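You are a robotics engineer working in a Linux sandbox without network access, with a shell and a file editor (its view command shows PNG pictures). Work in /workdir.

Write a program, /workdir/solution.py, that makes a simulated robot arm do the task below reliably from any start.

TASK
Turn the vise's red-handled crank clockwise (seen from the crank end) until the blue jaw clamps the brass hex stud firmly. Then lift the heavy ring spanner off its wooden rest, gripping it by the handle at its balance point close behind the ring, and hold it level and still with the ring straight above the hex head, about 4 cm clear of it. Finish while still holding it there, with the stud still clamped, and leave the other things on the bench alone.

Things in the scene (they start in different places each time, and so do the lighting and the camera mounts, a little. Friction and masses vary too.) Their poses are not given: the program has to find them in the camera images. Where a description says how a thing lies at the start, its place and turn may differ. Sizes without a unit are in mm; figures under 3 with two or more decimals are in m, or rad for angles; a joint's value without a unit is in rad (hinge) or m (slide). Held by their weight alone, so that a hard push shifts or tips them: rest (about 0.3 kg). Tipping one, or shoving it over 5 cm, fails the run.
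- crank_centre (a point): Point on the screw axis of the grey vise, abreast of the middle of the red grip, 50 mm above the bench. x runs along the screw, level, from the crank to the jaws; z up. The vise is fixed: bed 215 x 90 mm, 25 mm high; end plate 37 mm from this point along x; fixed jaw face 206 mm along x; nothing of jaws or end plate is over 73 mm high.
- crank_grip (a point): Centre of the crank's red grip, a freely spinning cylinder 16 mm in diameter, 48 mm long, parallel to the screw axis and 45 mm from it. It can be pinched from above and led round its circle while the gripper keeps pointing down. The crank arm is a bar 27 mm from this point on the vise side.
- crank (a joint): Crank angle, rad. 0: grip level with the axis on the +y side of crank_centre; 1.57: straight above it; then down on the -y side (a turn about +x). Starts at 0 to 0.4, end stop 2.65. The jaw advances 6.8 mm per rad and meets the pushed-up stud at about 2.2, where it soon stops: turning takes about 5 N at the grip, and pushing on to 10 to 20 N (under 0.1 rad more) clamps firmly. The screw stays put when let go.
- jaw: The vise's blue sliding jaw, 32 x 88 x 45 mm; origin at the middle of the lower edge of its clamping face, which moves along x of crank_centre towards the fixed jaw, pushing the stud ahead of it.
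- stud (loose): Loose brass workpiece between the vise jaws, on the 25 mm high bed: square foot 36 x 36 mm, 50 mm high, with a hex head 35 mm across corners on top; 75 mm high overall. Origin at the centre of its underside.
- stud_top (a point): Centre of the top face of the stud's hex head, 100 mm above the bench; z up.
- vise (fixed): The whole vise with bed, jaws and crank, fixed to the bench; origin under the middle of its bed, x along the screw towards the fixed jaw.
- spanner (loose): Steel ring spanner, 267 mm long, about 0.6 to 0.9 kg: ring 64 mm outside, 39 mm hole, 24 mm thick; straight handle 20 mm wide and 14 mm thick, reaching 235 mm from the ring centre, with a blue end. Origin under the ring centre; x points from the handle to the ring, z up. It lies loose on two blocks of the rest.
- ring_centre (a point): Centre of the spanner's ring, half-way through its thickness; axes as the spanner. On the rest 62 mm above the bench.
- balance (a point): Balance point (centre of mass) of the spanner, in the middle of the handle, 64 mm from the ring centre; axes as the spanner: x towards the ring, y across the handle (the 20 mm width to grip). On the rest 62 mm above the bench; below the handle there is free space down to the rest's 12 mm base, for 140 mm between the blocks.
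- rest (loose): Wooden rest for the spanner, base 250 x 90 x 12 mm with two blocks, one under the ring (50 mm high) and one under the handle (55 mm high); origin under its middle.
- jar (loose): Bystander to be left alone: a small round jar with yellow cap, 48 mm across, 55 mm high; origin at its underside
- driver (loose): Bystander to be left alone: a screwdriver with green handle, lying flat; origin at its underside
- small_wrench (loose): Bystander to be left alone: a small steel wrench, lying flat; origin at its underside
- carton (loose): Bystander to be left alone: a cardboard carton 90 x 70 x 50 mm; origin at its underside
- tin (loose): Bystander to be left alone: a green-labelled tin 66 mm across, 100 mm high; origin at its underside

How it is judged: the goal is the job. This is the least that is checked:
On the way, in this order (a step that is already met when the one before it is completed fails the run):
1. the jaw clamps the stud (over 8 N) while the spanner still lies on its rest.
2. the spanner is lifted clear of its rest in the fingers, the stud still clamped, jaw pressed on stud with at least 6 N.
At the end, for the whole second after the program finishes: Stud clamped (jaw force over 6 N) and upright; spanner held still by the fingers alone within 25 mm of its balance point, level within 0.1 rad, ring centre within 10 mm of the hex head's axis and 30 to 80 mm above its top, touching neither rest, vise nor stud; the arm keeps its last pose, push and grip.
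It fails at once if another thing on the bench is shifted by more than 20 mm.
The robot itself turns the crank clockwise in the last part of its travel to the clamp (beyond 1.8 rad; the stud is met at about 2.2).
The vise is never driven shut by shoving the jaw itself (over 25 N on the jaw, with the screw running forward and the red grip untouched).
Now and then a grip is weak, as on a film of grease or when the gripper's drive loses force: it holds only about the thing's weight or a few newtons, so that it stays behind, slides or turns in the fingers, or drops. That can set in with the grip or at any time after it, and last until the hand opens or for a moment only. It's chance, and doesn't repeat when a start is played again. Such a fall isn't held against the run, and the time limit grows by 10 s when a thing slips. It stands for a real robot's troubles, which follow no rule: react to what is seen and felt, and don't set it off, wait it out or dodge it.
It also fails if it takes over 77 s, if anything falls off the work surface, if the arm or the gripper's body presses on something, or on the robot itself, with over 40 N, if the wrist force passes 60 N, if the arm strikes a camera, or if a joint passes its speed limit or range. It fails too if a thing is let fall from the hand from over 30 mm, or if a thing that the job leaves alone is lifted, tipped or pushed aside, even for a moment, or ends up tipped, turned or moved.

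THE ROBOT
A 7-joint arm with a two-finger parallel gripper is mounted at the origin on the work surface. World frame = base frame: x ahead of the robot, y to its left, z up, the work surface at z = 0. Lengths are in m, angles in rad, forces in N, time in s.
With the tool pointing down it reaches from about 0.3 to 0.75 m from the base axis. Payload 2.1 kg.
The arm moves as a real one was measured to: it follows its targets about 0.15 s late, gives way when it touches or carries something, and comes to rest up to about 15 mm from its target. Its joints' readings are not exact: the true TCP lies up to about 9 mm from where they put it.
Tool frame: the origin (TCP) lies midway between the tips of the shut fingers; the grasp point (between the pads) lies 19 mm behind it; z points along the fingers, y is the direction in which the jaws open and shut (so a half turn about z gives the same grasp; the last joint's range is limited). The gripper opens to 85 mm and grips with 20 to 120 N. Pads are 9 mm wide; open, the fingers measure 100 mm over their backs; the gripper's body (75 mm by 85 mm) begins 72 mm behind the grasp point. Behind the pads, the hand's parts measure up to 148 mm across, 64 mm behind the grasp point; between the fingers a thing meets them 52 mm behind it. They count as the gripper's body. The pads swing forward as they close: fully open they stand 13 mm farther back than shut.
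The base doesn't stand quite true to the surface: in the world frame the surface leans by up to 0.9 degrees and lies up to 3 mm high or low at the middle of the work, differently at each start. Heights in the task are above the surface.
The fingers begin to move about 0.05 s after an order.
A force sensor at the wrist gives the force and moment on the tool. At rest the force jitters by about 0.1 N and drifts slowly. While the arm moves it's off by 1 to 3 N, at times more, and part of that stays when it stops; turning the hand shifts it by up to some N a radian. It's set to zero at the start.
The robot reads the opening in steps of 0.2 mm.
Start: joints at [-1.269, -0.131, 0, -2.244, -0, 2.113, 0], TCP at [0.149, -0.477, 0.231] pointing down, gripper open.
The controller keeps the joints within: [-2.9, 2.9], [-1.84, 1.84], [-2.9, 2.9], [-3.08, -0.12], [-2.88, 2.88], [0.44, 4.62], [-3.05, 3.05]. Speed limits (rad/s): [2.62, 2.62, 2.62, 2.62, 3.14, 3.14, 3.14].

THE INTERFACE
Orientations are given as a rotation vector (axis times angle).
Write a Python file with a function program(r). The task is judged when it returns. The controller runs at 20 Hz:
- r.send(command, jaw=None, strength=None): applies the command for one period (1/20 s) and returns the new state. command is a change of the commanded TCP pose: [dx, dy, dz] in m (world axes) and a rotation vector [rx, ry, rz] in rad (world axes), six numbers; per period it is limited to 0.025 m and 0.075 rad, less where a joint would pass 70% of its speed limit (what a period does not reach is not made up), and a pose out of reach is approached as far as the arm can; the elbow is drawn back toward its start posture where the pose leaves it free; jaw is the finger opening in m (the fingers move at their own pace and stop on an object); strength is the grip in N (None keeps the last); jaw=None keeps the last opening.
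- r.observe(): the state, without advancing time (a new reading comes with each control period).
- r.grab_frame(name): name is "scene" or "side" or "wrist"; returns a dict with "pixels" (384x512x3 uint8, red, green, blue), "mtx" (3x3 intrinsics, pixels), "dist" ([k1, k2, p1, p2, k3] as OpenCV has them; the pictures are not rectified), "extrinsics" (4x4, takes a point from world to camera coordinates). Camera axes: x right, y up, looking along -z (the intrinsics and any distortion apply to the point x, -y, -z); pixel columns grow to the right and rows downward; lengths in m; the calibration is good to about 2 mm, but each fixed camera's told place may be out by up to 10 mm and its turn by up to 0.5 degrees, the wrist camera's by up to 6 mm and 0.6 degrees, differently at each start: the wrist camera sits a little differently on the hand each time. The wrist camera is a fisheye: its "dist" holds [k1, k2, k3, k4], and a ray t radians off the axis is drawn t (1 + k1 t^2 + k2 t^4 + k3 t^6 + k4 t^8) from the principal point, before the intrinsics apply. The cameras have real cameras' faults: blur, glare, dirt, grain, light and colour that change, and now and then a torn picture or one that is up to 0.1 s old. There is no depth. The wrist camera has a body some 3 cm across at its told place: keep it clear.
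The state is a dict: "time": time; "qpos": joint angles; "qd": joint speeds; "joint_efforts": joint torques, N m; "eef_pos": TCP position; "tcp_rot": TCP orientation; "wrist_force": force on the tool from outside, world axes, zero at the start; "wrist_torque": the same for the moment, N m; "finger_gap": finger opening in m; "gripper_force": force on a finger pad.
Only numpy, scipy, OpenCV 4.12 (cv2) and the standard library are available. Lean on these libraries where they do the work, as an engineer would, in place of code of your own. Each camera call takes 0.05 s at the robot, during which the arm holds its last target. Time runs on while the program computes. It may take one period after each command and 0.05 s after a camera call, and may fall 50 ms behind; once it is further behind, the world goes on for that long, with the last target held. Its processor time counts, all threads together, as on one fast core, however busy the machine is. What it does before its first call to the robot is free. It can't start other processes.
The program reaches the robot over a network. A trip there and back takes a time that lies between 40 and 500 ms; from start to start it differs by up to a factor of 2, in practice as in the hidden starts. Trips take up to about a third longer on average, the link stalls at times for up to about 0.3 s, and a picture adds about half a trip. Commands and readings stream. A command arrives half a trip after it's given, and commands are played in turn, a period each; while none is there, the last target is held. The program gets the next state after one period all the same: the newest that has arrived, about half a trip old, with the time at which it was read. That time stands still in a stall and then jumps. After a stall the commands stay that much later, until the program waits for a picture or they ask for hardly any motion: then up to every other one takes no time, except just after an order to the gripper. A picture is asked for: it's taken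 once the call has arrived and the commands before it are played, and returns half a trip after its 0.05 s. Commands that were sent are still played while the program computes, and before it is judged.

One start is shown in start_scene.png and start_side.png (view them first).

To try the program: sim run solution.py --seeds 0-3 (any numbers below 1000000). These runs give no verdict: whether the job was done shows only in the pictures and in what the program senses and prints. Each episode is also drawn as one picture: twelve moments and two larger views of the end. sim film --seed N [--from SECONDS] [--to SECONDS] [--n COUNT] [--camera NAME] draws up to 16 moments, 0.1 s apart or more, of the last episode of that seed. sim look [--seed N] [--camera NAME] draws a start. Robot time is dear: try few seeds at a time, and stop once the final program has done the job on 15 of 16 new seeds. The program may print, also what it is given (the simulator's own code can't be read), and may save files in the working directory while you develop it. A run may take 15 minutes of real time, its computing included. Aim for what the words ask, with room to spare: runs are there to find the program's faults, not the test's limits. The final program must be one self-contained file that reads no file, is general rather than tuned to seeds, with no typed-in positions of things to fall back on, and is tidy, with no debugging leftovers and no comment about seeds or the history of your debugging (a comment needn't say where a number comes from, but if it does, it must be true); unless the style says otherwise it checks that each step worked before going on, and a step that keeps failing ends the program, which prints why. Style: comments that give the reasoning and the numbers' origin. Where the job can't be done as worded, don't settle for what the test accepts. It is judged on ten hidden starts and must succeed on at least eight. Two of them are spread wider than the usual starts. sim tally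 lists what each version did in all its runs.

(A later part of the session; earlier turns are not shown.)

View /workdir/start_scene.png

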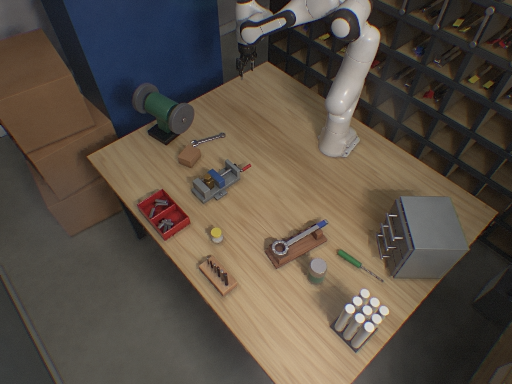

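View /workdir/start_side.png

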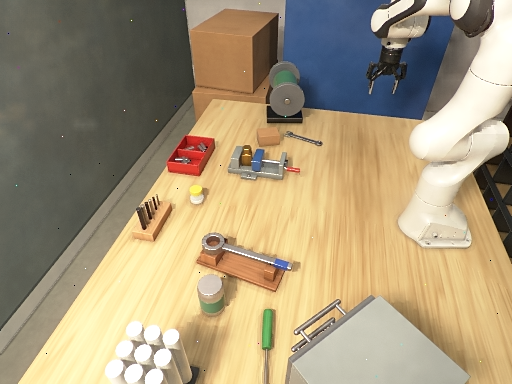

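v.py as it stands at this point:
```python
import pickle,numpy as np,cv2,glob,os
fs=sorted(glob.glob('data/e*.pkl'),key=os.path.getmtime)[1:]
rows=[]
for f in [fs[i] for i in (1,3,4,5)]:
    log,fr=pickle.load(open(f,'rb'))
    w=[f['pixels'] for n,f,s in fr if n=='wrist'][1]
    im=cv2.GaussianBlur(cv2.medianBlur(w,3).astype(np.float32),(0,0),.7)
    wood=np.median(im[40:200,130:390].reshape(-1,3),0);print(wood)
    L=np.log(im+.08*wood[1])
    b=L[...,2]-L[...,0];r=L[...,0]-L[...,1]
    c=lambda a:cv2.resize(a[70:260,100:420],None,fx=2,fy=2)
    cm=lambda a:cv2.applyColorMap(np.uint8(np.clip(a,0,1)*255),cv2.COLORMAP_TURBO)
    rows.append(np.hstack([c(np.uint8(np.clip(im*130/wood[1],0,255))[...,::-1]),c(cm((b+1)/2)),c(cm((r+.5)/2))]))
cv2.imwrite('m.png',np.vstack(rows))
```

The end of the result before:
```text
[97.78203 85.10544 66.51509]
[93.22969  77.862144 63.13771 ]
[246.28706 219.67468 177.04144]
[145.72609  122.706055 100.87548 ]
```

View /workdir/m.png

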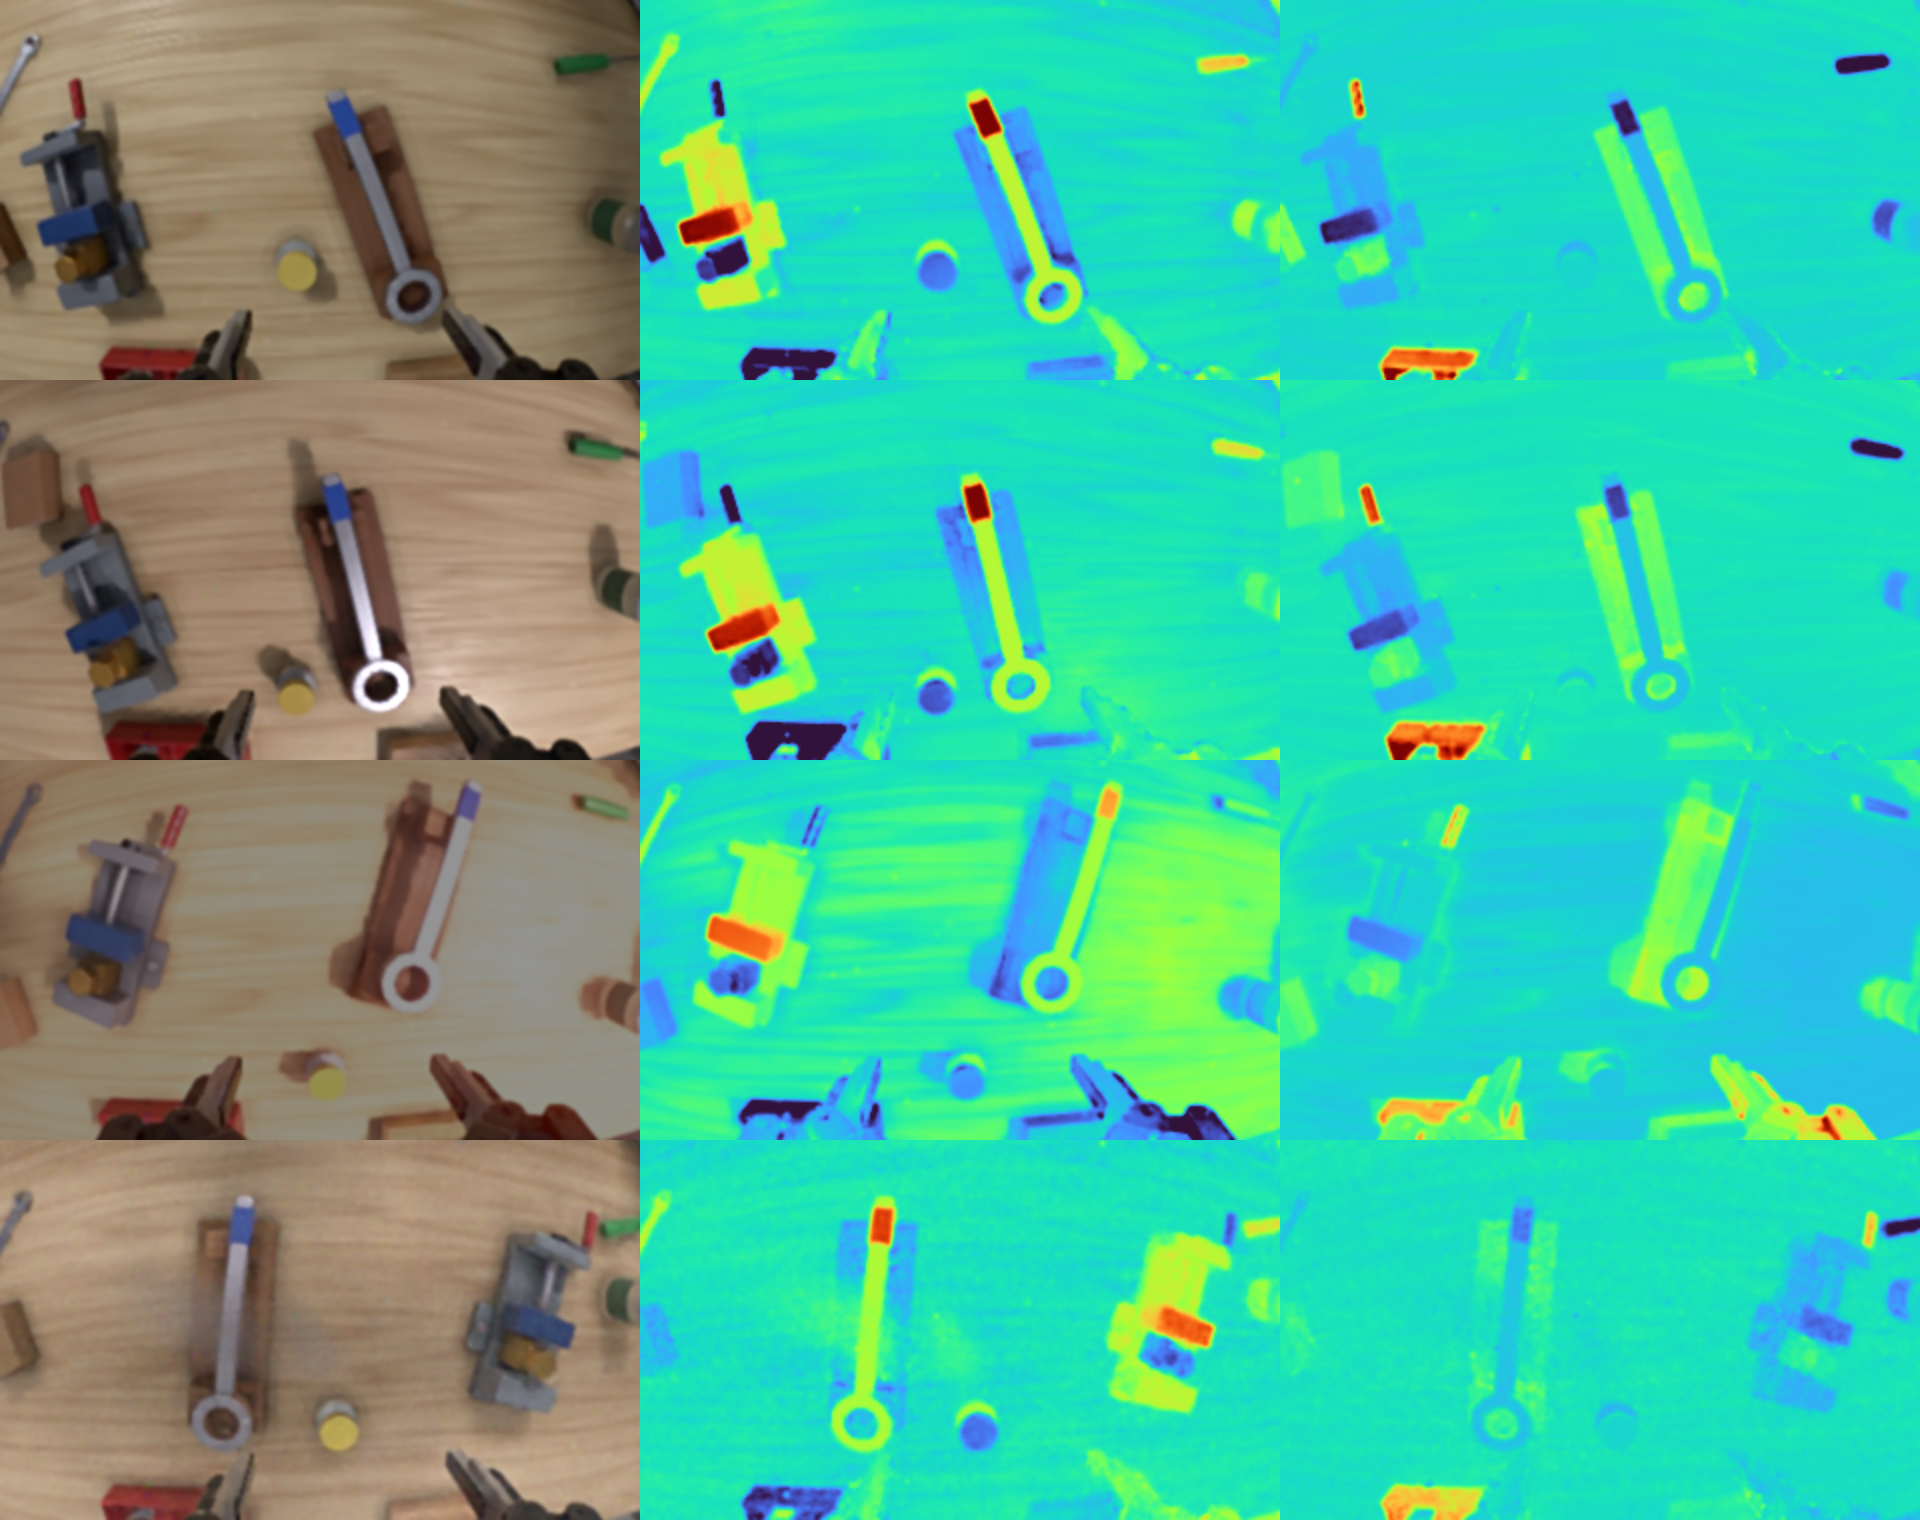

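```bash
cd /workdir; cat > vis.py <<'E'
import itertools
from collections import namedtuple

import cv2
import numpy as np
from scipy import ndimage, optimize
from scipy.spatial.transform import Rotation

MM = 1e-3
AXIS_Z = 50 * MM
CRANK_RADIUS = 45 * MM
JAW_PITCH = 6.8 * MM
MEET_ANGLE = 2.2
STUD_X = 188 * MM
STUD_TOP_Z = 100 * MM
REST_Z = 62 * MM
BALANCE = np.array([-64 * MM, 0, 0])
SLEEVE_X = (-224 * MM, -180 * MM)
SLEEVE_HALF = (10.5 * MM, 7.5 * MM)


def pose(xyz=(0, 0, 0), rpy=(0, 0, 0)):
    T = np.eye(4)
    T[:3, :3] = Rotation.from_euler("xyz", rpy).as_matrix()
    T[:3, 3] = xyz
    return T


def apply(T, points):
    return np.asarray(points) @ T[:3, :3].T + T[:3, 3]


def box(xs, ys, zs):
    return np.array(list(itertools.product(xs, ys, zs)), float)


def prism(radius, zs, sides, phase=0.0):
    a = phase + np.arange(sides) * 2 * np.pi / sides
    return np.vstack([np.c_[radius * np.cos(a), radius * np.sin(a), np.full(sides, z)] for z in zs])


class View:
    def __init__(self, frame, hand, gap, mount_error):
        self.mtx, self.dist = frame["mtx"], np.asarray(frame["dist"])
        self.hand, self.gap = hand, gap
        self.camera = np.linalg.inv(frame["extrinsics"]) @ np.diag([1., -1, -1, 1])
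        self.camera[:3, 3] += hand[:3, :3] @ mount_error
        self.to_camera = np.linalg.inv(self.camera)
        rgb = cv2.GaussianBlur(cv2.medianBlur(frame["pixels"], 3).astype(np.float32), (0, 0), 0.7)
        r, g, b = cv2.split(np.log(rgb + 0.08 * np.median(rgb[:200]) + 1))
        self.maps = {"blue": b - r, "steel": b - r, "warm": r - b, "brass": r - b, "red": r - g, "dark": -g}
        self.free = np.ones(r.shape, np.uint8)
        for solid in hand_solids(gap):
            cv2.fillPoly(self.free, [np.int32(self.outline(apply(hand, solid))[1])], 0)

    def project(self, points):
        p = apply(self.to_camera, points)
        rho = np.hypot(p[..., 0], p[..., 1]) + 1e-12
        t = np.arctan2(rho, p[..., 2])
        scale = t * np.polyval([*self.dist[::-1], 1], t * t) / rho
        return p[..., :2] * scale[..., None] * np.diag(self.mtx)[:2] + self.mtx[:2, 2]

    def ray(self, pixel):
        xy = cv2.fisheye.undistortPoints(np.array([[pixel]], float), self.mtx, self.dist)[0, 0]
        return self.camera[:3, :3] @ np.r_[xy, 1]

    def on_plane(self, pixel, z):
        d = self.ray(pixel)
        return self.camera[:3, 3] + d * (z - self.camera[2, 3]) / d[2]

    def sample(self, image, pixels):
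        flat = np.float32(pixels).reshape(-1, pixels.shape[-2], 2)
        return cv2.remap(image, flat, None, cv2.INTER_LINEAR, borderMode=cv2.BORDER_REPLICATE).reshape(pixels.shape[:-1])

    def sees(self, pixels):
        inside = ((pixels > 3) & (pixels < np.array(self.free.shape[::-1]) - 4)).all(-1)
        return inside & (self.sample(self.free, pixels) > 0)

    def outline(self, corners, step=3.0):
        p = apply(self.to_camera, corners)
        hull = cv2.convexHull(np.float32(p[:, :2] / p[:, 2:]), returnPoints=False)[:, 0]
        pixels = self.project(corners)
        unit = np.eye(len(corners))
        weights, along = [], []
        for i, j in zip(hull, np.roll(hull, -1)):
            n = max(1, round(np.linalg.norm(pixels[j] - pixels[i]) / step))
            weights.append(unit[i] + np.outer((np.arange(n) + 0.5) / n, unit[j] - unit[i]))
            along.append(np.tile(corners[j] - corners[i], (n, 1)))
        weights, along = np.vstack(weights), np.vstack(along)
        at = self.project(weights @ corners)
        tangent = self.project(weights @ corners + 1e-3 * along) - at
        tangent /= np.linalg.norm(tangent, axis=1, keepdims=True)
        return weights, at, np.c_[tangent[:, 1], -tangent[:, 0]]


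def pad_tip_z(gap):
    return -13 * MM * (gap / 0.085) ** 2


def hand_solids(gap):
    tip = pad_tip_z(gap)
    solids = [box((-41 * MM, 41 * MM), (-75 * MM, 75 * MM), (-125 * MM, -86 * MM))]
    for s in (-1, 1):
        ys = s * (gap / 2 + np.array([-2, 12]) * MM)
        solids.append(box((-9 * MM, 9 * MM), ys, (tip - 45 * MM, tip + 2 * MM)))
        solids.append(np.vstack([box((-20 * MM, 20 * MM), ys + s * np.array([0, 22 * MM]), [tip - 40 * MM]),
                                 box((-22 * MM, 22 * MM), (0, s * 75 * MM), [-100 * MM])]))
    return solids


def grip_offset(angle):
    return CRANK_RADIUS * np.array([0, np.cos(angle), np.sin(angle)])


def jaw_face(angle):
    return STUD_X - 18 * MM - JAW_PITCH * max(MEET_ANGLE - angle, 0)


def vise_model(p):
    T = pose(p[:3], p[3:6])
    face = jaw_face(p[6])
    grip = prism(8 * MM, (-24 * MM, 24 * MM), 16)[:, [2, 0, 1]] + grip_offset(p[6])
    jaw = box((face - 32 * MM, face), (-44 * MM, 44 * MM), (-25 * MM, 20 * MM))
    return [("red", apply(T, grip)), ("blue", apply(T, jaw))]


def spanner_model(p):
    T = pose(p[:3], p[3:6])
    (w, h) = SLEEVE_HALF
    parts = [("blue", box(SLEEVE_X, (-w, w), (-h, h))),
             ("steel", box((-235 * MM, -25 * MM), (-10 * MM, 10 * MM), [7 * MM])),
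             ("steel", prism(32 * MM, [12 * MM], 24)),
             ("warm", prism(19.5 * MM, [12 * MM], 24))]
    return [(colour, apply(T, corners)) for colour, corners in parts]


Edges = namedtuple("Edges", "view part weights pixels normals count")
MIN_EDGE = 0.03


def find_edges(view, parts, reach):
    outlines = [view.outline(corners) for _, corners in parts]
    steps = np.arange(-reach - 1, reach + 1.01, 0.5)
    for k, (weights, at, normal) in enumerate(outlines):
        colour = parts[k][0]
        keep = view.sees(at + 2 * normal) & view.sees(at - 2 * normal)
        for m, (other, _) in enumerate(parts):
            if m != k and (other == colour or (colour, other) == ("steel", "blue")):
                polygon = np.float32(outlines[m][1])
                keep &= [cv2.pointPolygonTest(polygon, tuple(q), True) < -1 for q in at]
        if not keep.any():
            continue
        weights, at, normal = weights[keep], at[keep], normal[keep]
        tangent = np.c_[-normal[:, 1], normal[:, 0]]
        line = at[:, None] + steps[:, None] * normal[:, None]
        profile = sum(view.sample(view.maps[colour], line + s * tangent[:, None]) for s in (-1, 0, 1)) / 3
        fall = (profile[:, :-2] - profile[:, 2:]) * view.sees(line[:, 1:-1])
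        best = 1 + np.argmax(fall[:, 1:-1] * np.exp(-0.5 * (steps[2:-2] / reach) ** 2), axis=1)
        a, b, c = (fall[np.arange(len(at)), best + i] for i in (-1, 0, 1))
        shift = steps[best + 1] + 0.5 * np.clip(0.5 * (c - a) / np.maximum(2 * b - a - c, 1e-6), -1, 1)
        good = b > MIN_EDGE
        yield Edges(view, k, weights[good], (at + shift[:, None] * normal)[good], normal[good], len(at))


Fit = namedtuple("Fit", "p support")


def fit(model, views, guess, sigma, reaches=(8, 5, 3, 2), start=None):
    guess, sigma = np.array(guess, float), np.array(sigma, float)
    u = np.zeros(len(guess)) if start is None else (start - guess) / sigma

    def misses(u):
        parts = model(guess + u * sigma)
        return [((e.view.project(e.weights @ parts[e.part][1]) - e.pixels) * e.normals).sum(1) for e in edges]

    for reach in reaches:
        parts = model(guess + u * sigma)
        edges = [e for view in views for e in find_edges(view, parts, reach)]
        u = optimize.least_squares(lambda u: np.concatenate([*misses(u), u]), u, loss="cauchy",
                                   f_scale=reach / 3, max_nfev=6, ftol=1e-3).x
    hits, counts = np.zeros((2, len(parts)))
    for e, miss in zip(edges, misses(u)):
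        hits[e.part] += (np.abs(miss) < 1.2).sum()
        counts[e.part] += e.count
    return Fit(guess + u * sigma, hits / np.maximum(counts, 1))


def blue_spots(view, count=4):
    blue = view.maps["blue"]
    v, u = np.indices(blue.shape)
    bench = np.zeros(blue.shape, np.uint8)
    cv2.fillPoly(bench, [np.int32(view.outline(box((0.2, 0.85), (-0.52, 0.52), [0.05]))[1])], 1)
    smooth = np.where(bench & view.free, cv2.GaussianBlur(blue, (0, 0), 2), -9)
    spots = []
    for _ in range(count):
        peak = np.unravel_index(np.argmax(smooth), smooth.shape)
        if smooth[peak] < 0.1:
            break
        labels, _ = ndimage.label(smooth > smooth[peak] * 0.55)
        blob = labels == labels[peak]
        spots.append((u[blob].mean(), v[blob].mean()))
        smooth[ndimage.binary_dilation(blob, iterations=6)] = -9
    return spots


def search(view, anchor, heights, pitches, probes):
    angles = np.array([(0, pitch, yaw) for pitch in pitches for yaw in np.radians(np.arange(-180, 180, 2))])
    turns = Rotation.from_euler("xyz", angles).as_matrix()
    best = (-np.inf, None)
    for spot, z in itertools.product(blue_spots(view), heights):
        origins = view.on_plane(spot, z) - turns @ anchor
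        score = 0
        for colour, inner, outer in probes:
            pixels = [view.project(q @ turns.transpose(0, 2, 1) + origins[:, None]) for q in (inner, outer)]
            contrast = view.sample(view.maps[colour], pixels[0]) - view.sample(view.maps[colour], pixels[1])
            score = score + (np.clip(contrast, -0.4, 0.4) * view.sees(pixels[0]) * view.sees(pixels[1])).mean(1)
        k = np.argmax(score)
        if score[k] / len(probes) > best[0]:
            best = (score[k] / len(probes), np.r_[origins[k], angles[k]])
    return best


def search_vise(view):
    angle = 0.2
    face = jaw_face(angle)
    grip = box(np.linspace(-15, 15, 4) * MM, (0, 0), [0]) + grip_offset(angle)
    jaw = box((face - 16 * MM,) * 2, np.linspace(-32, 32, 4) * MM, [20 * MM])[[0, 4, 1, 5, 2, 6, 3, 7]]
    sides = np.tile([[-1], [1]], (4, 1))
    probes = [("red", grip, grip + sides * [0, 20 * MM, 0]), ("blue", jaw, jaw + sides * [40 * MM, 0, 0])]
    score, p = search(view, np.array([face - 16 * MM, 0, 0]), [AXIS_Z], [0], probes)
    return score, np.r_[p, angle]


def search_spanner(view, heights=(REST_Z,), pitches=(0,)):
    sides = np.tile([[-1], [1]], (8, 1))
    handle = box(np.linspace(-170, -45, 8) * MM, (0, 0), [7 * MM])
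    sleeve = box(np.linspace(-215, -190, 8) * MM, (0, 0), [7 * MM])
    ring = prism(26 * MM, [12 * MM], 12)
    probes = [("steel", handle, handle + sides * [0, 19 * MM, 0]),
              ("blue", sleeve, sleeve + sides * [0, 19 * MM, 0]),
              ("steel", np.vstack([ring, ring]), np.vstack([ring * [0.4, 0.4, 1], ring * [1.6, 1.6, 1]]))]
    return search(view, np.array([np.mean(SLEEVE_X), 0, 0]), heights, pitches, probes)
E
cat > t.py <<'E'
import pickle,glob,os,time
from vis import *
np.set_printoptions(precision=4,suppress=True,linewidth=170)
def H(s):
    T=np.eye(4);T[:3,:3]=Rotation.from_rotvec(s['tcp_rot']).as_matrix();T[:3,3]=s['eef_pos'];return T
def draw(f,v,parts,k=3,roi=(40,300,100,420)):
    im=f['pixels'][...,::-1].astype(np.float32);im=np.uint8(np.clip(im*150/np.median(im[:200]),0,255)) if np.median(im[:200])<150 else np.uint8(im)
    im[v.free==0]//=2
    im=cv2.resize(im,None,fx=k,fy=k,interpolation=cv2.INTER_CUBIC)
    for c,p in parts:
        for q in v.outline(p)[1]: cv2.circle(im,tuple(np.int32(np.round((q+.5)*k-.5)).tolist()),1,(0,255,0),-1)
    return im[roi[0]*k:roi[1]*k,roi[2]*k:roi[3]*k]
def load():
  for fn in sorted(glob.glob('data/e*.pkl'),key=os.path.getmtime)[1:]:
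    log,fr=pickle.load(open(fn,'rb'))
    yield [(f,View(f,H(s),s['finger_gap'],np.zeros(3))) for n,f,s in fr if n=='wrist']
if __name__=='__main__':
  out=[]
  for w in load():
    f,v=w[1];t=time.time()
    a,pv=search_vise(v);b,ps=search_spanner(v);t1=time.time()
    sv=[.02,.02,.01,.015,.015,.1,.3];ss=[.02,.02,.01,.015,.015,.1]
    V=fit(vise_model,[v],pv,sv);S=fit(spanner_model,[v],ps,ss);t2=time.time()
    print(round(a,2),round(b,2),t1-t,t2-t1);print(' V',pv,V.p,V.support);print(' S',ps,S.p,S.support)
    vs=[x[1] for x in w[1:]]
    V=fit(vise_model,vs,pv,sv,start=V.p);S=fit(spanner_model,vs,ps,ss,start=S.p)
    print(' V',V.p,V.support);print(' S',S.p,S.support)
    f,v=w[2];out.append(draw(f,v,vise_model(V.p)+spanner_model(S.p),2,(40,300,60,400)))
  out+=[out[0]*0]*2
  cv2.imwrite('m.png',np.vstack([np.hstack(out[i:i+3]) for i in (0,3,6)]))
E
python3 t.py
```

View /workdir/m.png

```text
0.4 0.35 0.04267621040344238 0.16457796096801758
 V [ 0.4724  0.1556  0.05    0.      0.     -0.6283  0.2   ] [ 0.4751  0.1621  0.0221  0.0019 -0.0034 -0.5864  0.5006] [0.75   0.8378]
 S [ 0.6686 -0.2784  0.062   0.      0.     -0.2793] [ 0.6736 -0.2738  0.069  -0.0818  0.003  -0.2759] [0.7273 0.9388 0.9375 0.7917]
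 V [ 0.4753  0.1533  0.0554 -0.0287 -0.0588 -0.573  -0.1146] [0.6413 0.6403]
 S [ 0.6735 -0.2761  0.0652 -0.0413 -0.025  -0.2674] [0.6389 0.8225 0.5102 0.4151]
0.38 0.32 0.05901694297790527 0.12232017517089844
 V [ 0.4865 -0.325   0.05    0.      0.      0.1047  0.2   ] [ 0.486  -0.3258  0.0474  0.0005 -0.0584  0.1878  0.1446] [0.6429 0.9688]
 S [0.7022 0.0989 0.062  0.     0.     0.384 ] [ 0.7047  0.1022  0.0715  0.0026 -0.0026  0.399 ] [0.8333 1.     0.25   1.    ]
 V [ 0.4828 -0.3195  0.0528 -0.0011 -0.0291  0.1475  0.1943] [0.4681 0.6161]
 S [ 0.7044  0.1027  0.0674  0.0014 -0.014   0.3955] [0.6053 0.9157 0.6    0.9   ]
0.4 0.31 0.04600954055786133 0.11117982864379883
 V [ 0.4997  0.3025  0.05    0.      0.     -0.4189  0.2   ] [ 0.498   0.3032  0.0419 -0.0005  0.0001 -0.3925  0.3599] [0.6786 0.8824]
 S [ 0.6821 -0.065   0.062   0.      0.     -0.1745] [ 0.6875 -0.0645  0.0761 -0.0006 -0.0018 -0.1729] [0.7917 1.     0.5455 1.    ]
 V [ 0.5018  0.3041  0.037  -0.0033 -0.1219 -0.4461  0.6281] [0.5682 0.5315]
 S [ 0.6902 -0.065   0.0706 -0.0107 -0.0257 -0.1718] [0.6316 0.9399 0.6087 0.6786]
0.4 0.28 0.060730934143066406 0.11921429634094238
 V [ 0.5202 -0.2991  0.05    0.      0.      0.2443  0.2   ] [ 0.522  -0.308   0.0405  0.0012 -0.0666  0.302   0.2344] [0.75   0.9091]
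 S [0.7154 0.0633 0.062  0.     0.     0.2443] [ 0.7172  0.0664  0.0574 -0.0008  0.0008  0.2583] [0.8696 1.     1.     0.    ]
 V [ 0.5231 -0.3038  0.0485 -0.003  -0.0019  0.2754  0.1766] [0.617  0.6522]
 S [ 0.7171  0.0666  0.0578 -0.0046  0.0079  0.2576] [0.6933 0.9241 1.     0.    ]
0.4 0.34 0.0381927490234375 0.13408279418945312
 V [ 0.4402 -0.2005  0.05    0.      0.     -0.384   0.2   ] [ 0.4374 -0.1995  0.0409  0.0001 -0.069  -0.3679  0.1948] [0.7667 0.8857]
 S [ 0.6156  0.0944  0.062   0.      0.     -0.3142] [ 0.6229  0.095   0.06    0.0054 -0.0042 -0.2974] [0.6    1.     0.7143 1.    ]
 V [ 0.4351 -0.1987  0.055   0.6023 -0.0974 -0.3728 -0.7122] [0.7053 0.5169]
 S [ 0.6276  0.0948  0.0592  0.002  -0.0446 -0.3058] [0.5231 0.8137 0.369  0.3889]
0.4 0.3 0.06087994575500488 0.1146852970123291
 V [ 0.4395  0.2942  0.05    0.      0.     -0.1745  0.2   ] [ 0.4409  0.2981  0.0405 -0.0006  0.0016 -0.1988  0.245 ] [0.7143 0.9688]
 S [ 0.6796 -0.1098  0.062   0.      0.     -0.1396] [ 0.6855 -0.1073  0.0746 -0.006  -0.0022 -0.1374] [0.8261 1.     0.8333 1.    ]
 V [ 0.4447  0.3009  0.0354  0.0016 -0.0087 -0.1924  0.3473] [0.593  0.5273]
 S [ 0.6895 -0.1085  0.0694 -0.0331 -0.0151 -0.1342] [0.6974 0.9239 0.7037 0.6923]
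0.4 0.26 0.07071733474731445 0.12787628173828125
 V [ 0.4663 -0.0954  0.05    0.      0.      0.1047  0.2   ] [ 0.464  -0.0977  0.0398 -0.004  -0.114   0.1321  0.4715] [0.9375 0.925 ]
 S [0.741  0.1277 0.062  0.     0.     0.2793] [ 0.7428  0.1323  0.0632  0.0023 -0.0015  0.3043] [0.8636 1.     0.     0.    ]
 V [ 0.466  -0.095   0.0418  0.0011 -0.0869  0.1146  0.5355] [0.6429 0.4538]
 S [ 0.7421  0.1316  0.0673  0.0041 -0.0099  0.3022] [0.6622 0.9462 0.     0.    ]
```

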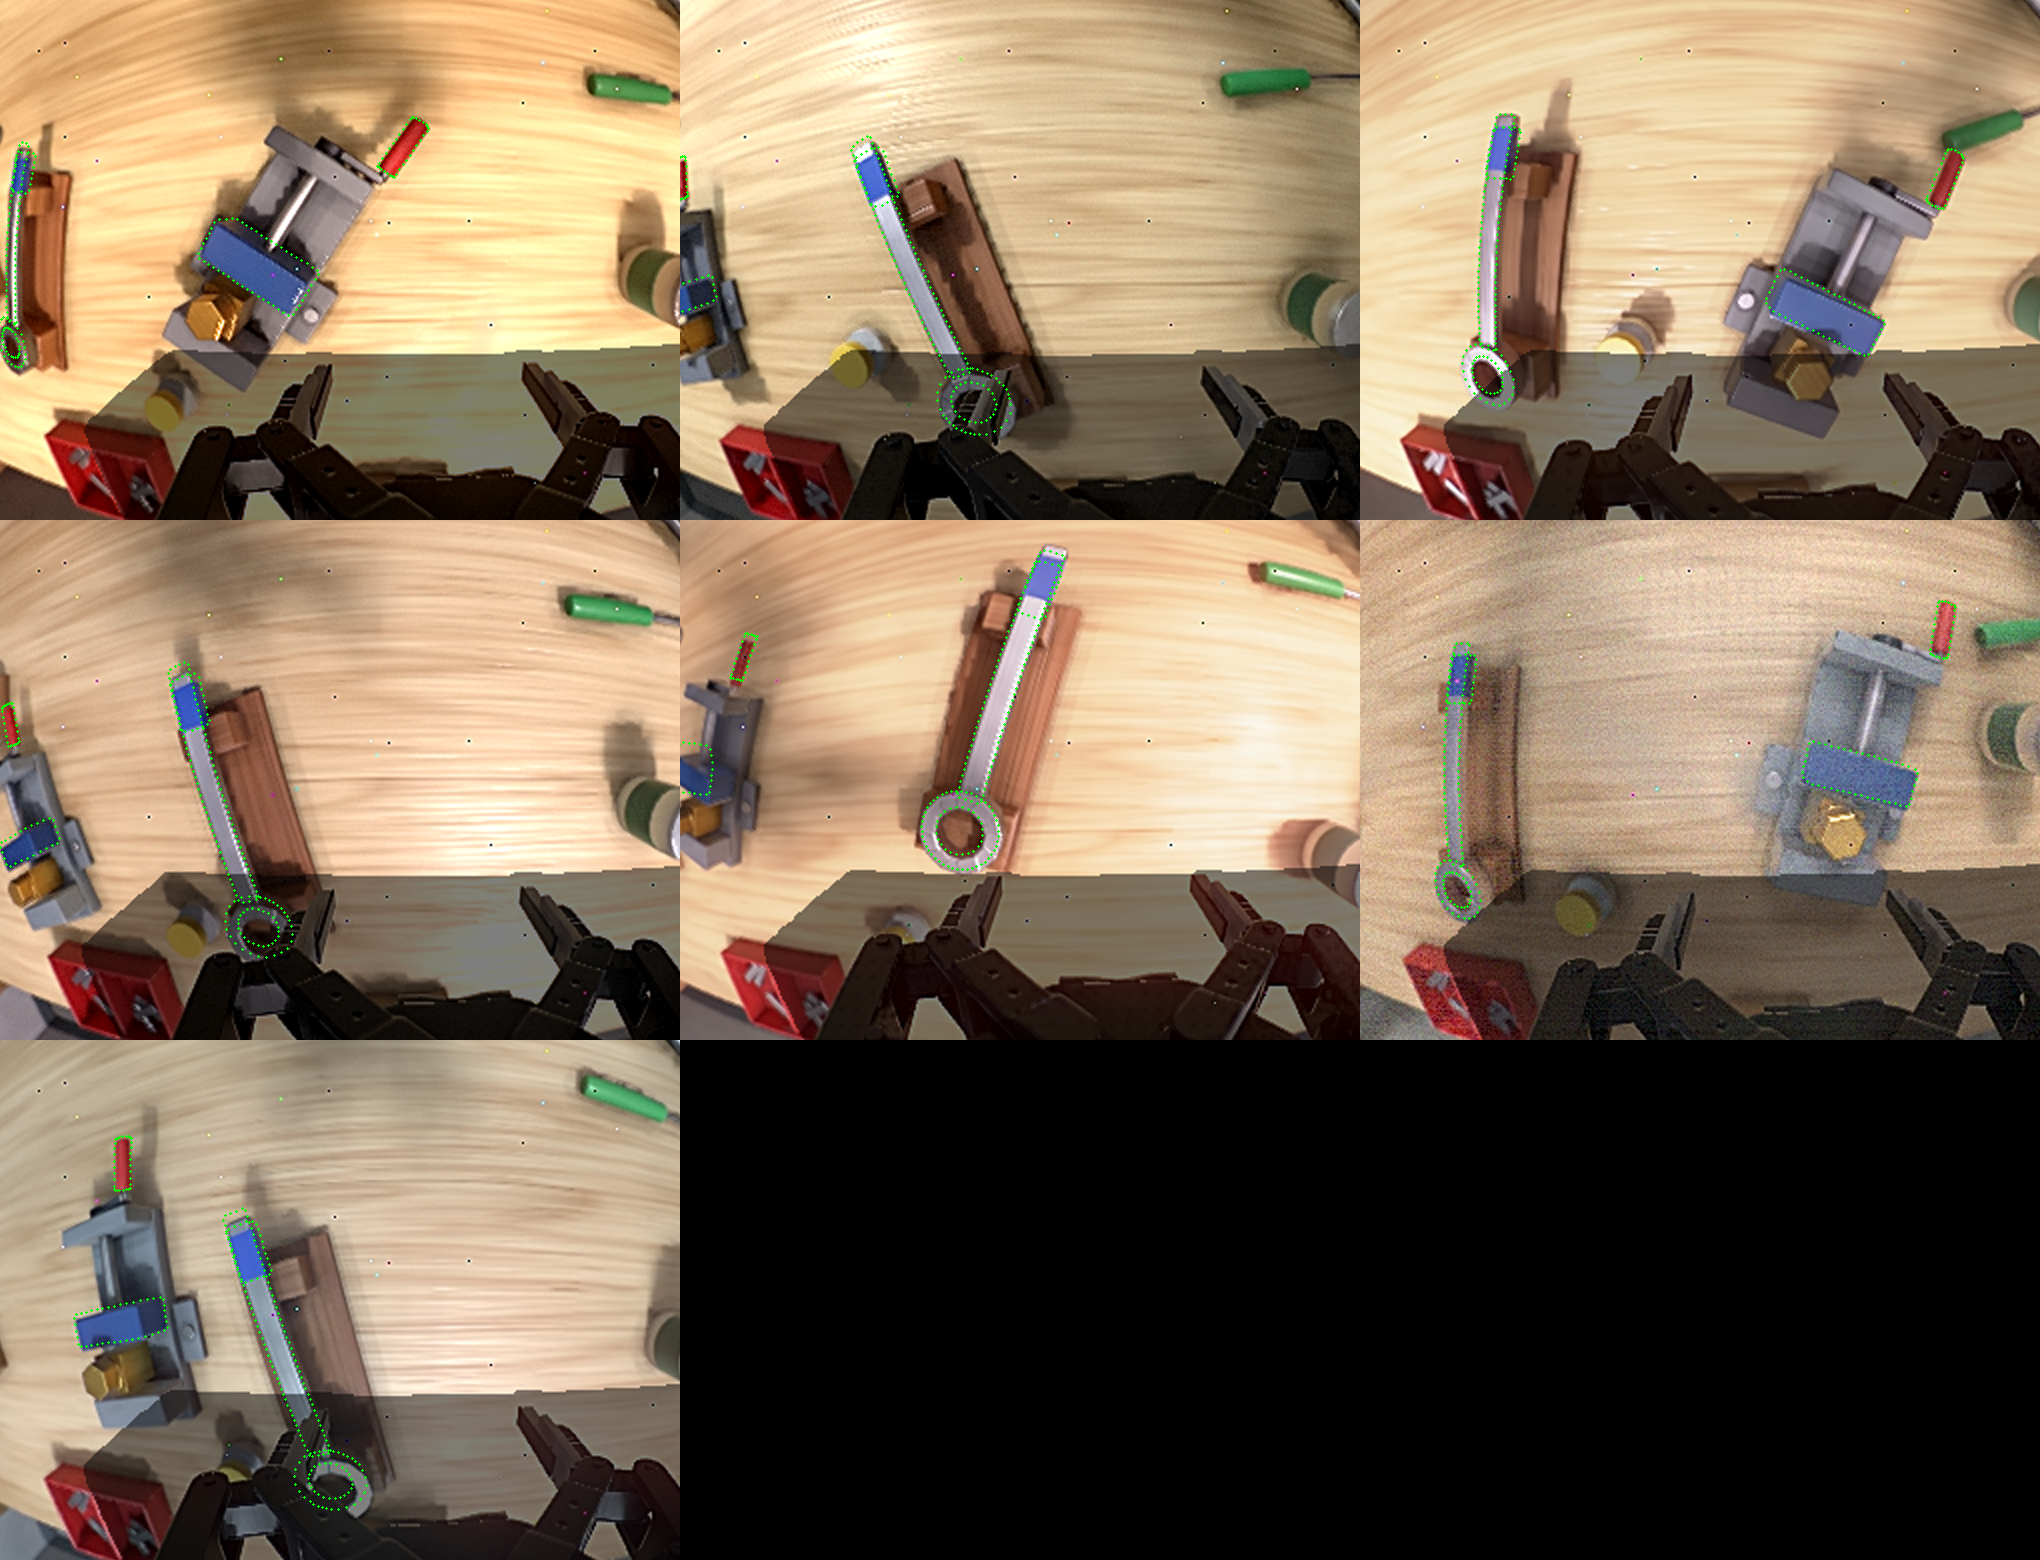

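```bash
cd /workdir; python3 - <<'E'
s=open('vis.py').read()
a=s.index('Fit = namedtuple');b=s.index('def blue_spots')
s=s[:a]+'''Fit = namedtuple("Fit", "p support tilt")


def fit(model, views, guess, sigma, reaches=(8, 5, 3, 2), start=None, tilt_sigma=0.01):
    guess, sigma = np.r_[guess, 0, 0, 0], np.r_[sigma, [tilt_sigma] * 3]
    u = np.zeros(len(guess)) if start is None else (np.r_[start, 0, 0, 0] - guess) / sigma

    def placed(u):
        p = guess + u * sigma
        parts, tilt = model(p[:-3]), pose(rpy=p[-3:])
        shifts = {v: v.hand @ tilt @ v.to_hand for v in views}
        return {v: [(colour, apply(T, corners)) for colour, corners in parts] for v, T in shifts.items()}

    def misses(u):
        parts = placed(u)
        return [((e.view.project(e.weights @ parts[e.view][e.part][1]) - e.pixels) * e.normals).sum(1) for e in edges]

    for reach in reaches:
        edges = [e for view, parts in placed(u).items() for e in find_edges(view, parts, reach)]
        for _ in range(2):
            trust = [1 / np.sqrt(1 + (3 * miss / reach) ** 2) for miss in misses(u)]
            u = optimize.least_squares(lambda u: np.concatenate([*map(np.multiply, trust, misses(u)), u]),
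                                       u, max_nfev=2, method="trf", x_scale=10.0).x
    hits, counts = np.zeros((2, len(model(guess[:-3]))))
    for e, miss in zip(edges, misses(u)):
        hits[e.part] += (np.abs(miss) < 1.2).sum()
        counts[e.part] += e.count
    p = guess + u * sigma
    return Fit(p[:-3], hits / np.maximum(counts, 1), p[-3:])


'''+s[b:]
s=s.replace("self.hand, self.gap = hand, gap","self.hand, self.to_hand = hand, np.linalg.inv(hand)")
s=s.replace("box((-41 * MM, 41 * MM), (-75 * MM, 75 * MM), (-125 * MM, -86 * MM))","box((-20 * MM, 20 * MM), (-75 * MM, 75 * MM), (-125 * MM, -88 * MM))")
s=s.replace("box((-20 * MM, 20 * MM), ys + s * np.array([0, 22 * MM]), [tip - 40 * MM])","box((-15 * MM, 20 * MM), ys + s * np.array([0, 22 * MM]), [tip - 45 * MM])").replace("box((-22 * MM, 22 * MM), (0, s * 75 * MM), [-100 * MM])","box((-20 * MM, 20 * MM), (0, s * 75 * MM), [-100 * MM])")
s=s.replace("(-44 * MM, 44 * MM), (-25 * MM, 20 * MM))","(-44 * MM, 44 * MM), [20 * MM])")
s=s.replace("SLEEVE_X = (-224 * MM, -180 * MM)","SLEEVE_X = (-224 * MM, -188 * MM)")
open('vis.py','w').write(s)
E
cat > t2.py <<'E'
from t import *
def ortho(f,v,T,xs,ys,z,k=3):
    X,Y=np.meshgrid(np.arange(*xs,1/k)*MM,np.arange(*ys,1/k)*MM)
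    px=v.project(apply(T,np.dstack([X,Y,X*0+z])))
    im=cv2.remap(f['pixels'][...,::-1].copy(),np.float32(px),None,cv2.INTER_CUBIC)
    im=np.uint8(np.clip(im*(170/np.median(f['pixels'][:200])),0,255))
    for x in range(-300,300,10):
        if xs[0]<x<xs[1]: cv2.line(im,((x-xs[0])*k,0),((x-xs[0])*k,25 if x%50==0 else 10),(0,0,0))
    return im
def sm(p):
    T = pose(p[:3], p[3:6]);w=p[8]
    parts = [("blue", box(p[6:8], (-w, w), (-.007,.007))),
             ("steel", box((p[9], -25 * MM), (-10 * MM, 10 * MM), [7 * MM])),
             ("steel", prism(32 * MM, [12 * MM], 24)),
             ("warm", prism(19.5 * MM, [12 * MM], 24))]
    return [(colour, apply(T, corners)) for colour, corners in parts]
def vm(p):
    T = pose(p[:3], p[3:6])
    face = jaw_face(p[6])+p[7]
    grip = prism(8 * MM, (-24 * MM, 24 * MM), 16)[:, [2, 0, 1]] + grip_offset(p[6])
    jaw = box((face - 32 * MM, face), (-44 * MM, 44 * MM), [20 * MM])
    return [("red", apply(T, grip)), ("blue", apply(T, jaw))]
if __name__=='__main__':
  o1=[];o2=[]
  for w in load():
    f,v=w[1]
    a,pv=search_vise(v);b,ps=search_spanner(v)
    sv=[.02,.02,.01,.015,.015,.1,.3];ss=[.02,.02,.01,.015,.015,.1]
    V=fit(vise_model,[v],pv,sv);S=fit(spanner_model,[v],ps,ss)
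    iv=2 if pv[1]>0 else 3; isp=2 if ps[1]>0 else 3
    t=time.time()
    V=fit(vm,[v,w[iv][1]],np.r_[pv,0],sv+[.005],start=np.r_[V.p,0]);S=fit(sm,[v,w[isp][1]],np.r_[ps,-.224,-.188,.0105,-.235],ss+[.01,.01,.002,.01],start=np.r_[S.p,-.224,-.188,.0105,-.235])
    print(' V',V.p,V.support,V.tilt,time.time()-t);print(' S',S.p,S.support,S.tilt)
    f,v=w[iv];o1.append(ortho(f,v,v.hand@pose(rpy=V.tilt)@v.to_hand@pose(V.p[:3],V.p[3:6]),(-40,250),(-70,70),.02,2))
    f,v=w[isp];o2.append(ortho(f,v,v.hand@pose(rpy=S.tilt)@v.to_hand@pose(S.p[:3],S.p[3:6]),(-250,40),(-70,70),.007,2))
  cv2.imwrite('m.png',np.hstack([np.vstack(o1[:4]),np.vstack(o1[3:]),np.vstack(o2[1:5])]))
E
python3 t2.py
```

View /workdir/m.png

```text
 V [ 0.4751  0.1566  0.0514 -0.0035 -0.0059 -0.6184 -0.0873  0.0037] [0.7188 0.907 ] [-0.0011 -0.009  -0.0178] 0.2927885055541992
 S [ 0.6608 -0.275   0.0737 -0.0085 -0.0015 -0.2974 -0.222  -0.1878  0.01   -0.2336] [0.9111 0.9398 1.     0.9211] [ 0.0089  0.0146 -0.0293]
 V [ 0.4678 -0.3157  0.0488 -0.0038  0.0002  0.156   0.0671  0.005 ] [0.6613 0.9481] [-0.021   0.0135 -0.0266] 0.3315238952636719
 S [ 0.7089  0.1019  0.064  -0.0028 -0.0126  0.3839 -0.2253 -0.191   0.0102 -0.2374] [0.8571 0.9922 0.7778 0.8182] [ 0.0023 -0.002  -0.0145]
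 V [ 0.4982  0.3037  0.0525  0.004  -0.0008 -0.4242  0.1249  0.0069] [0.7742 0.9744] [-0.005  -0.0066 -0.0121] 0.3494279384613037
 S [ 0.6818 -0.0665  0.0721  0.0016 -0.0047 -0.1983 -0.2253 -0.1906  0.0101 -0.2359] [0.9512 1.     0.8276 0.9697] [-0.0007  0.0177 -0.0276]
 V [ 0.5077 -0.3036  0.0457  0.0021 -0.0003  0.2861  0.0724  0.0026] [0.8281 0.9714] [-0.0126  0.0127 -0.0253] 0.22504115104675293
 S [ 0.7241  0.0673  0.0573 -0.0043 -0.0053  0.2467 -0.2249 -0.1902  0.0106 -0.2357] [0.9091 0.9672 0.64   0.5417] [-0.0033 -0.0049 -0.0135]
 V [ 0.4255 -0.1888  0.0469  0.0038 -0.0018 -0.4066  0.1248  0.0022] [0.8281 1.    ] [-0.0149  0.0164 -0.0286] 0.303955078125
 S [ 0.6258  0.1004  0.0648 -0.0026 -0.0196 -0.3295 -0.2237 -0.192   0.0097 -0.2343] [0.9211 0.9692 0.8254 0.9583] [-0.0273 -0.007  -0.0235]
 V [ 0.4432  0.3038  0.0474  0.0051 -0.0012 -0.2437  0.0509  0.0065] [0.8167 1.    ] [-0.0069 -0.0084 -0.0157] 0.28926897048950195
 S [ 0.6767 -0.1081  0.0706 -0.0039  0.0021 -0.1711 -0.2231 -0.189   0.0101 -0.2349] [0.907 1.    1.    0.85 ] [-0.01    0.0169 -0.0336]
 V [ 0.4539 -0.0915  0.0526 -0.002   0.0007  0.1064  0.327   0.0009] [0.7879 1.    ] [-0.0108  0.0189 -0.0383] 0.2785050868988037
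 S [ 0.7494  0.1308  0.0638 -0.0015 -0.0068  0.2897 -0.2261 -0.1889  0.01   -0.2357] [0.8696 0.9495 0.6    0.5   ] [ 0.0021 -0.0049 -0.0153]
```

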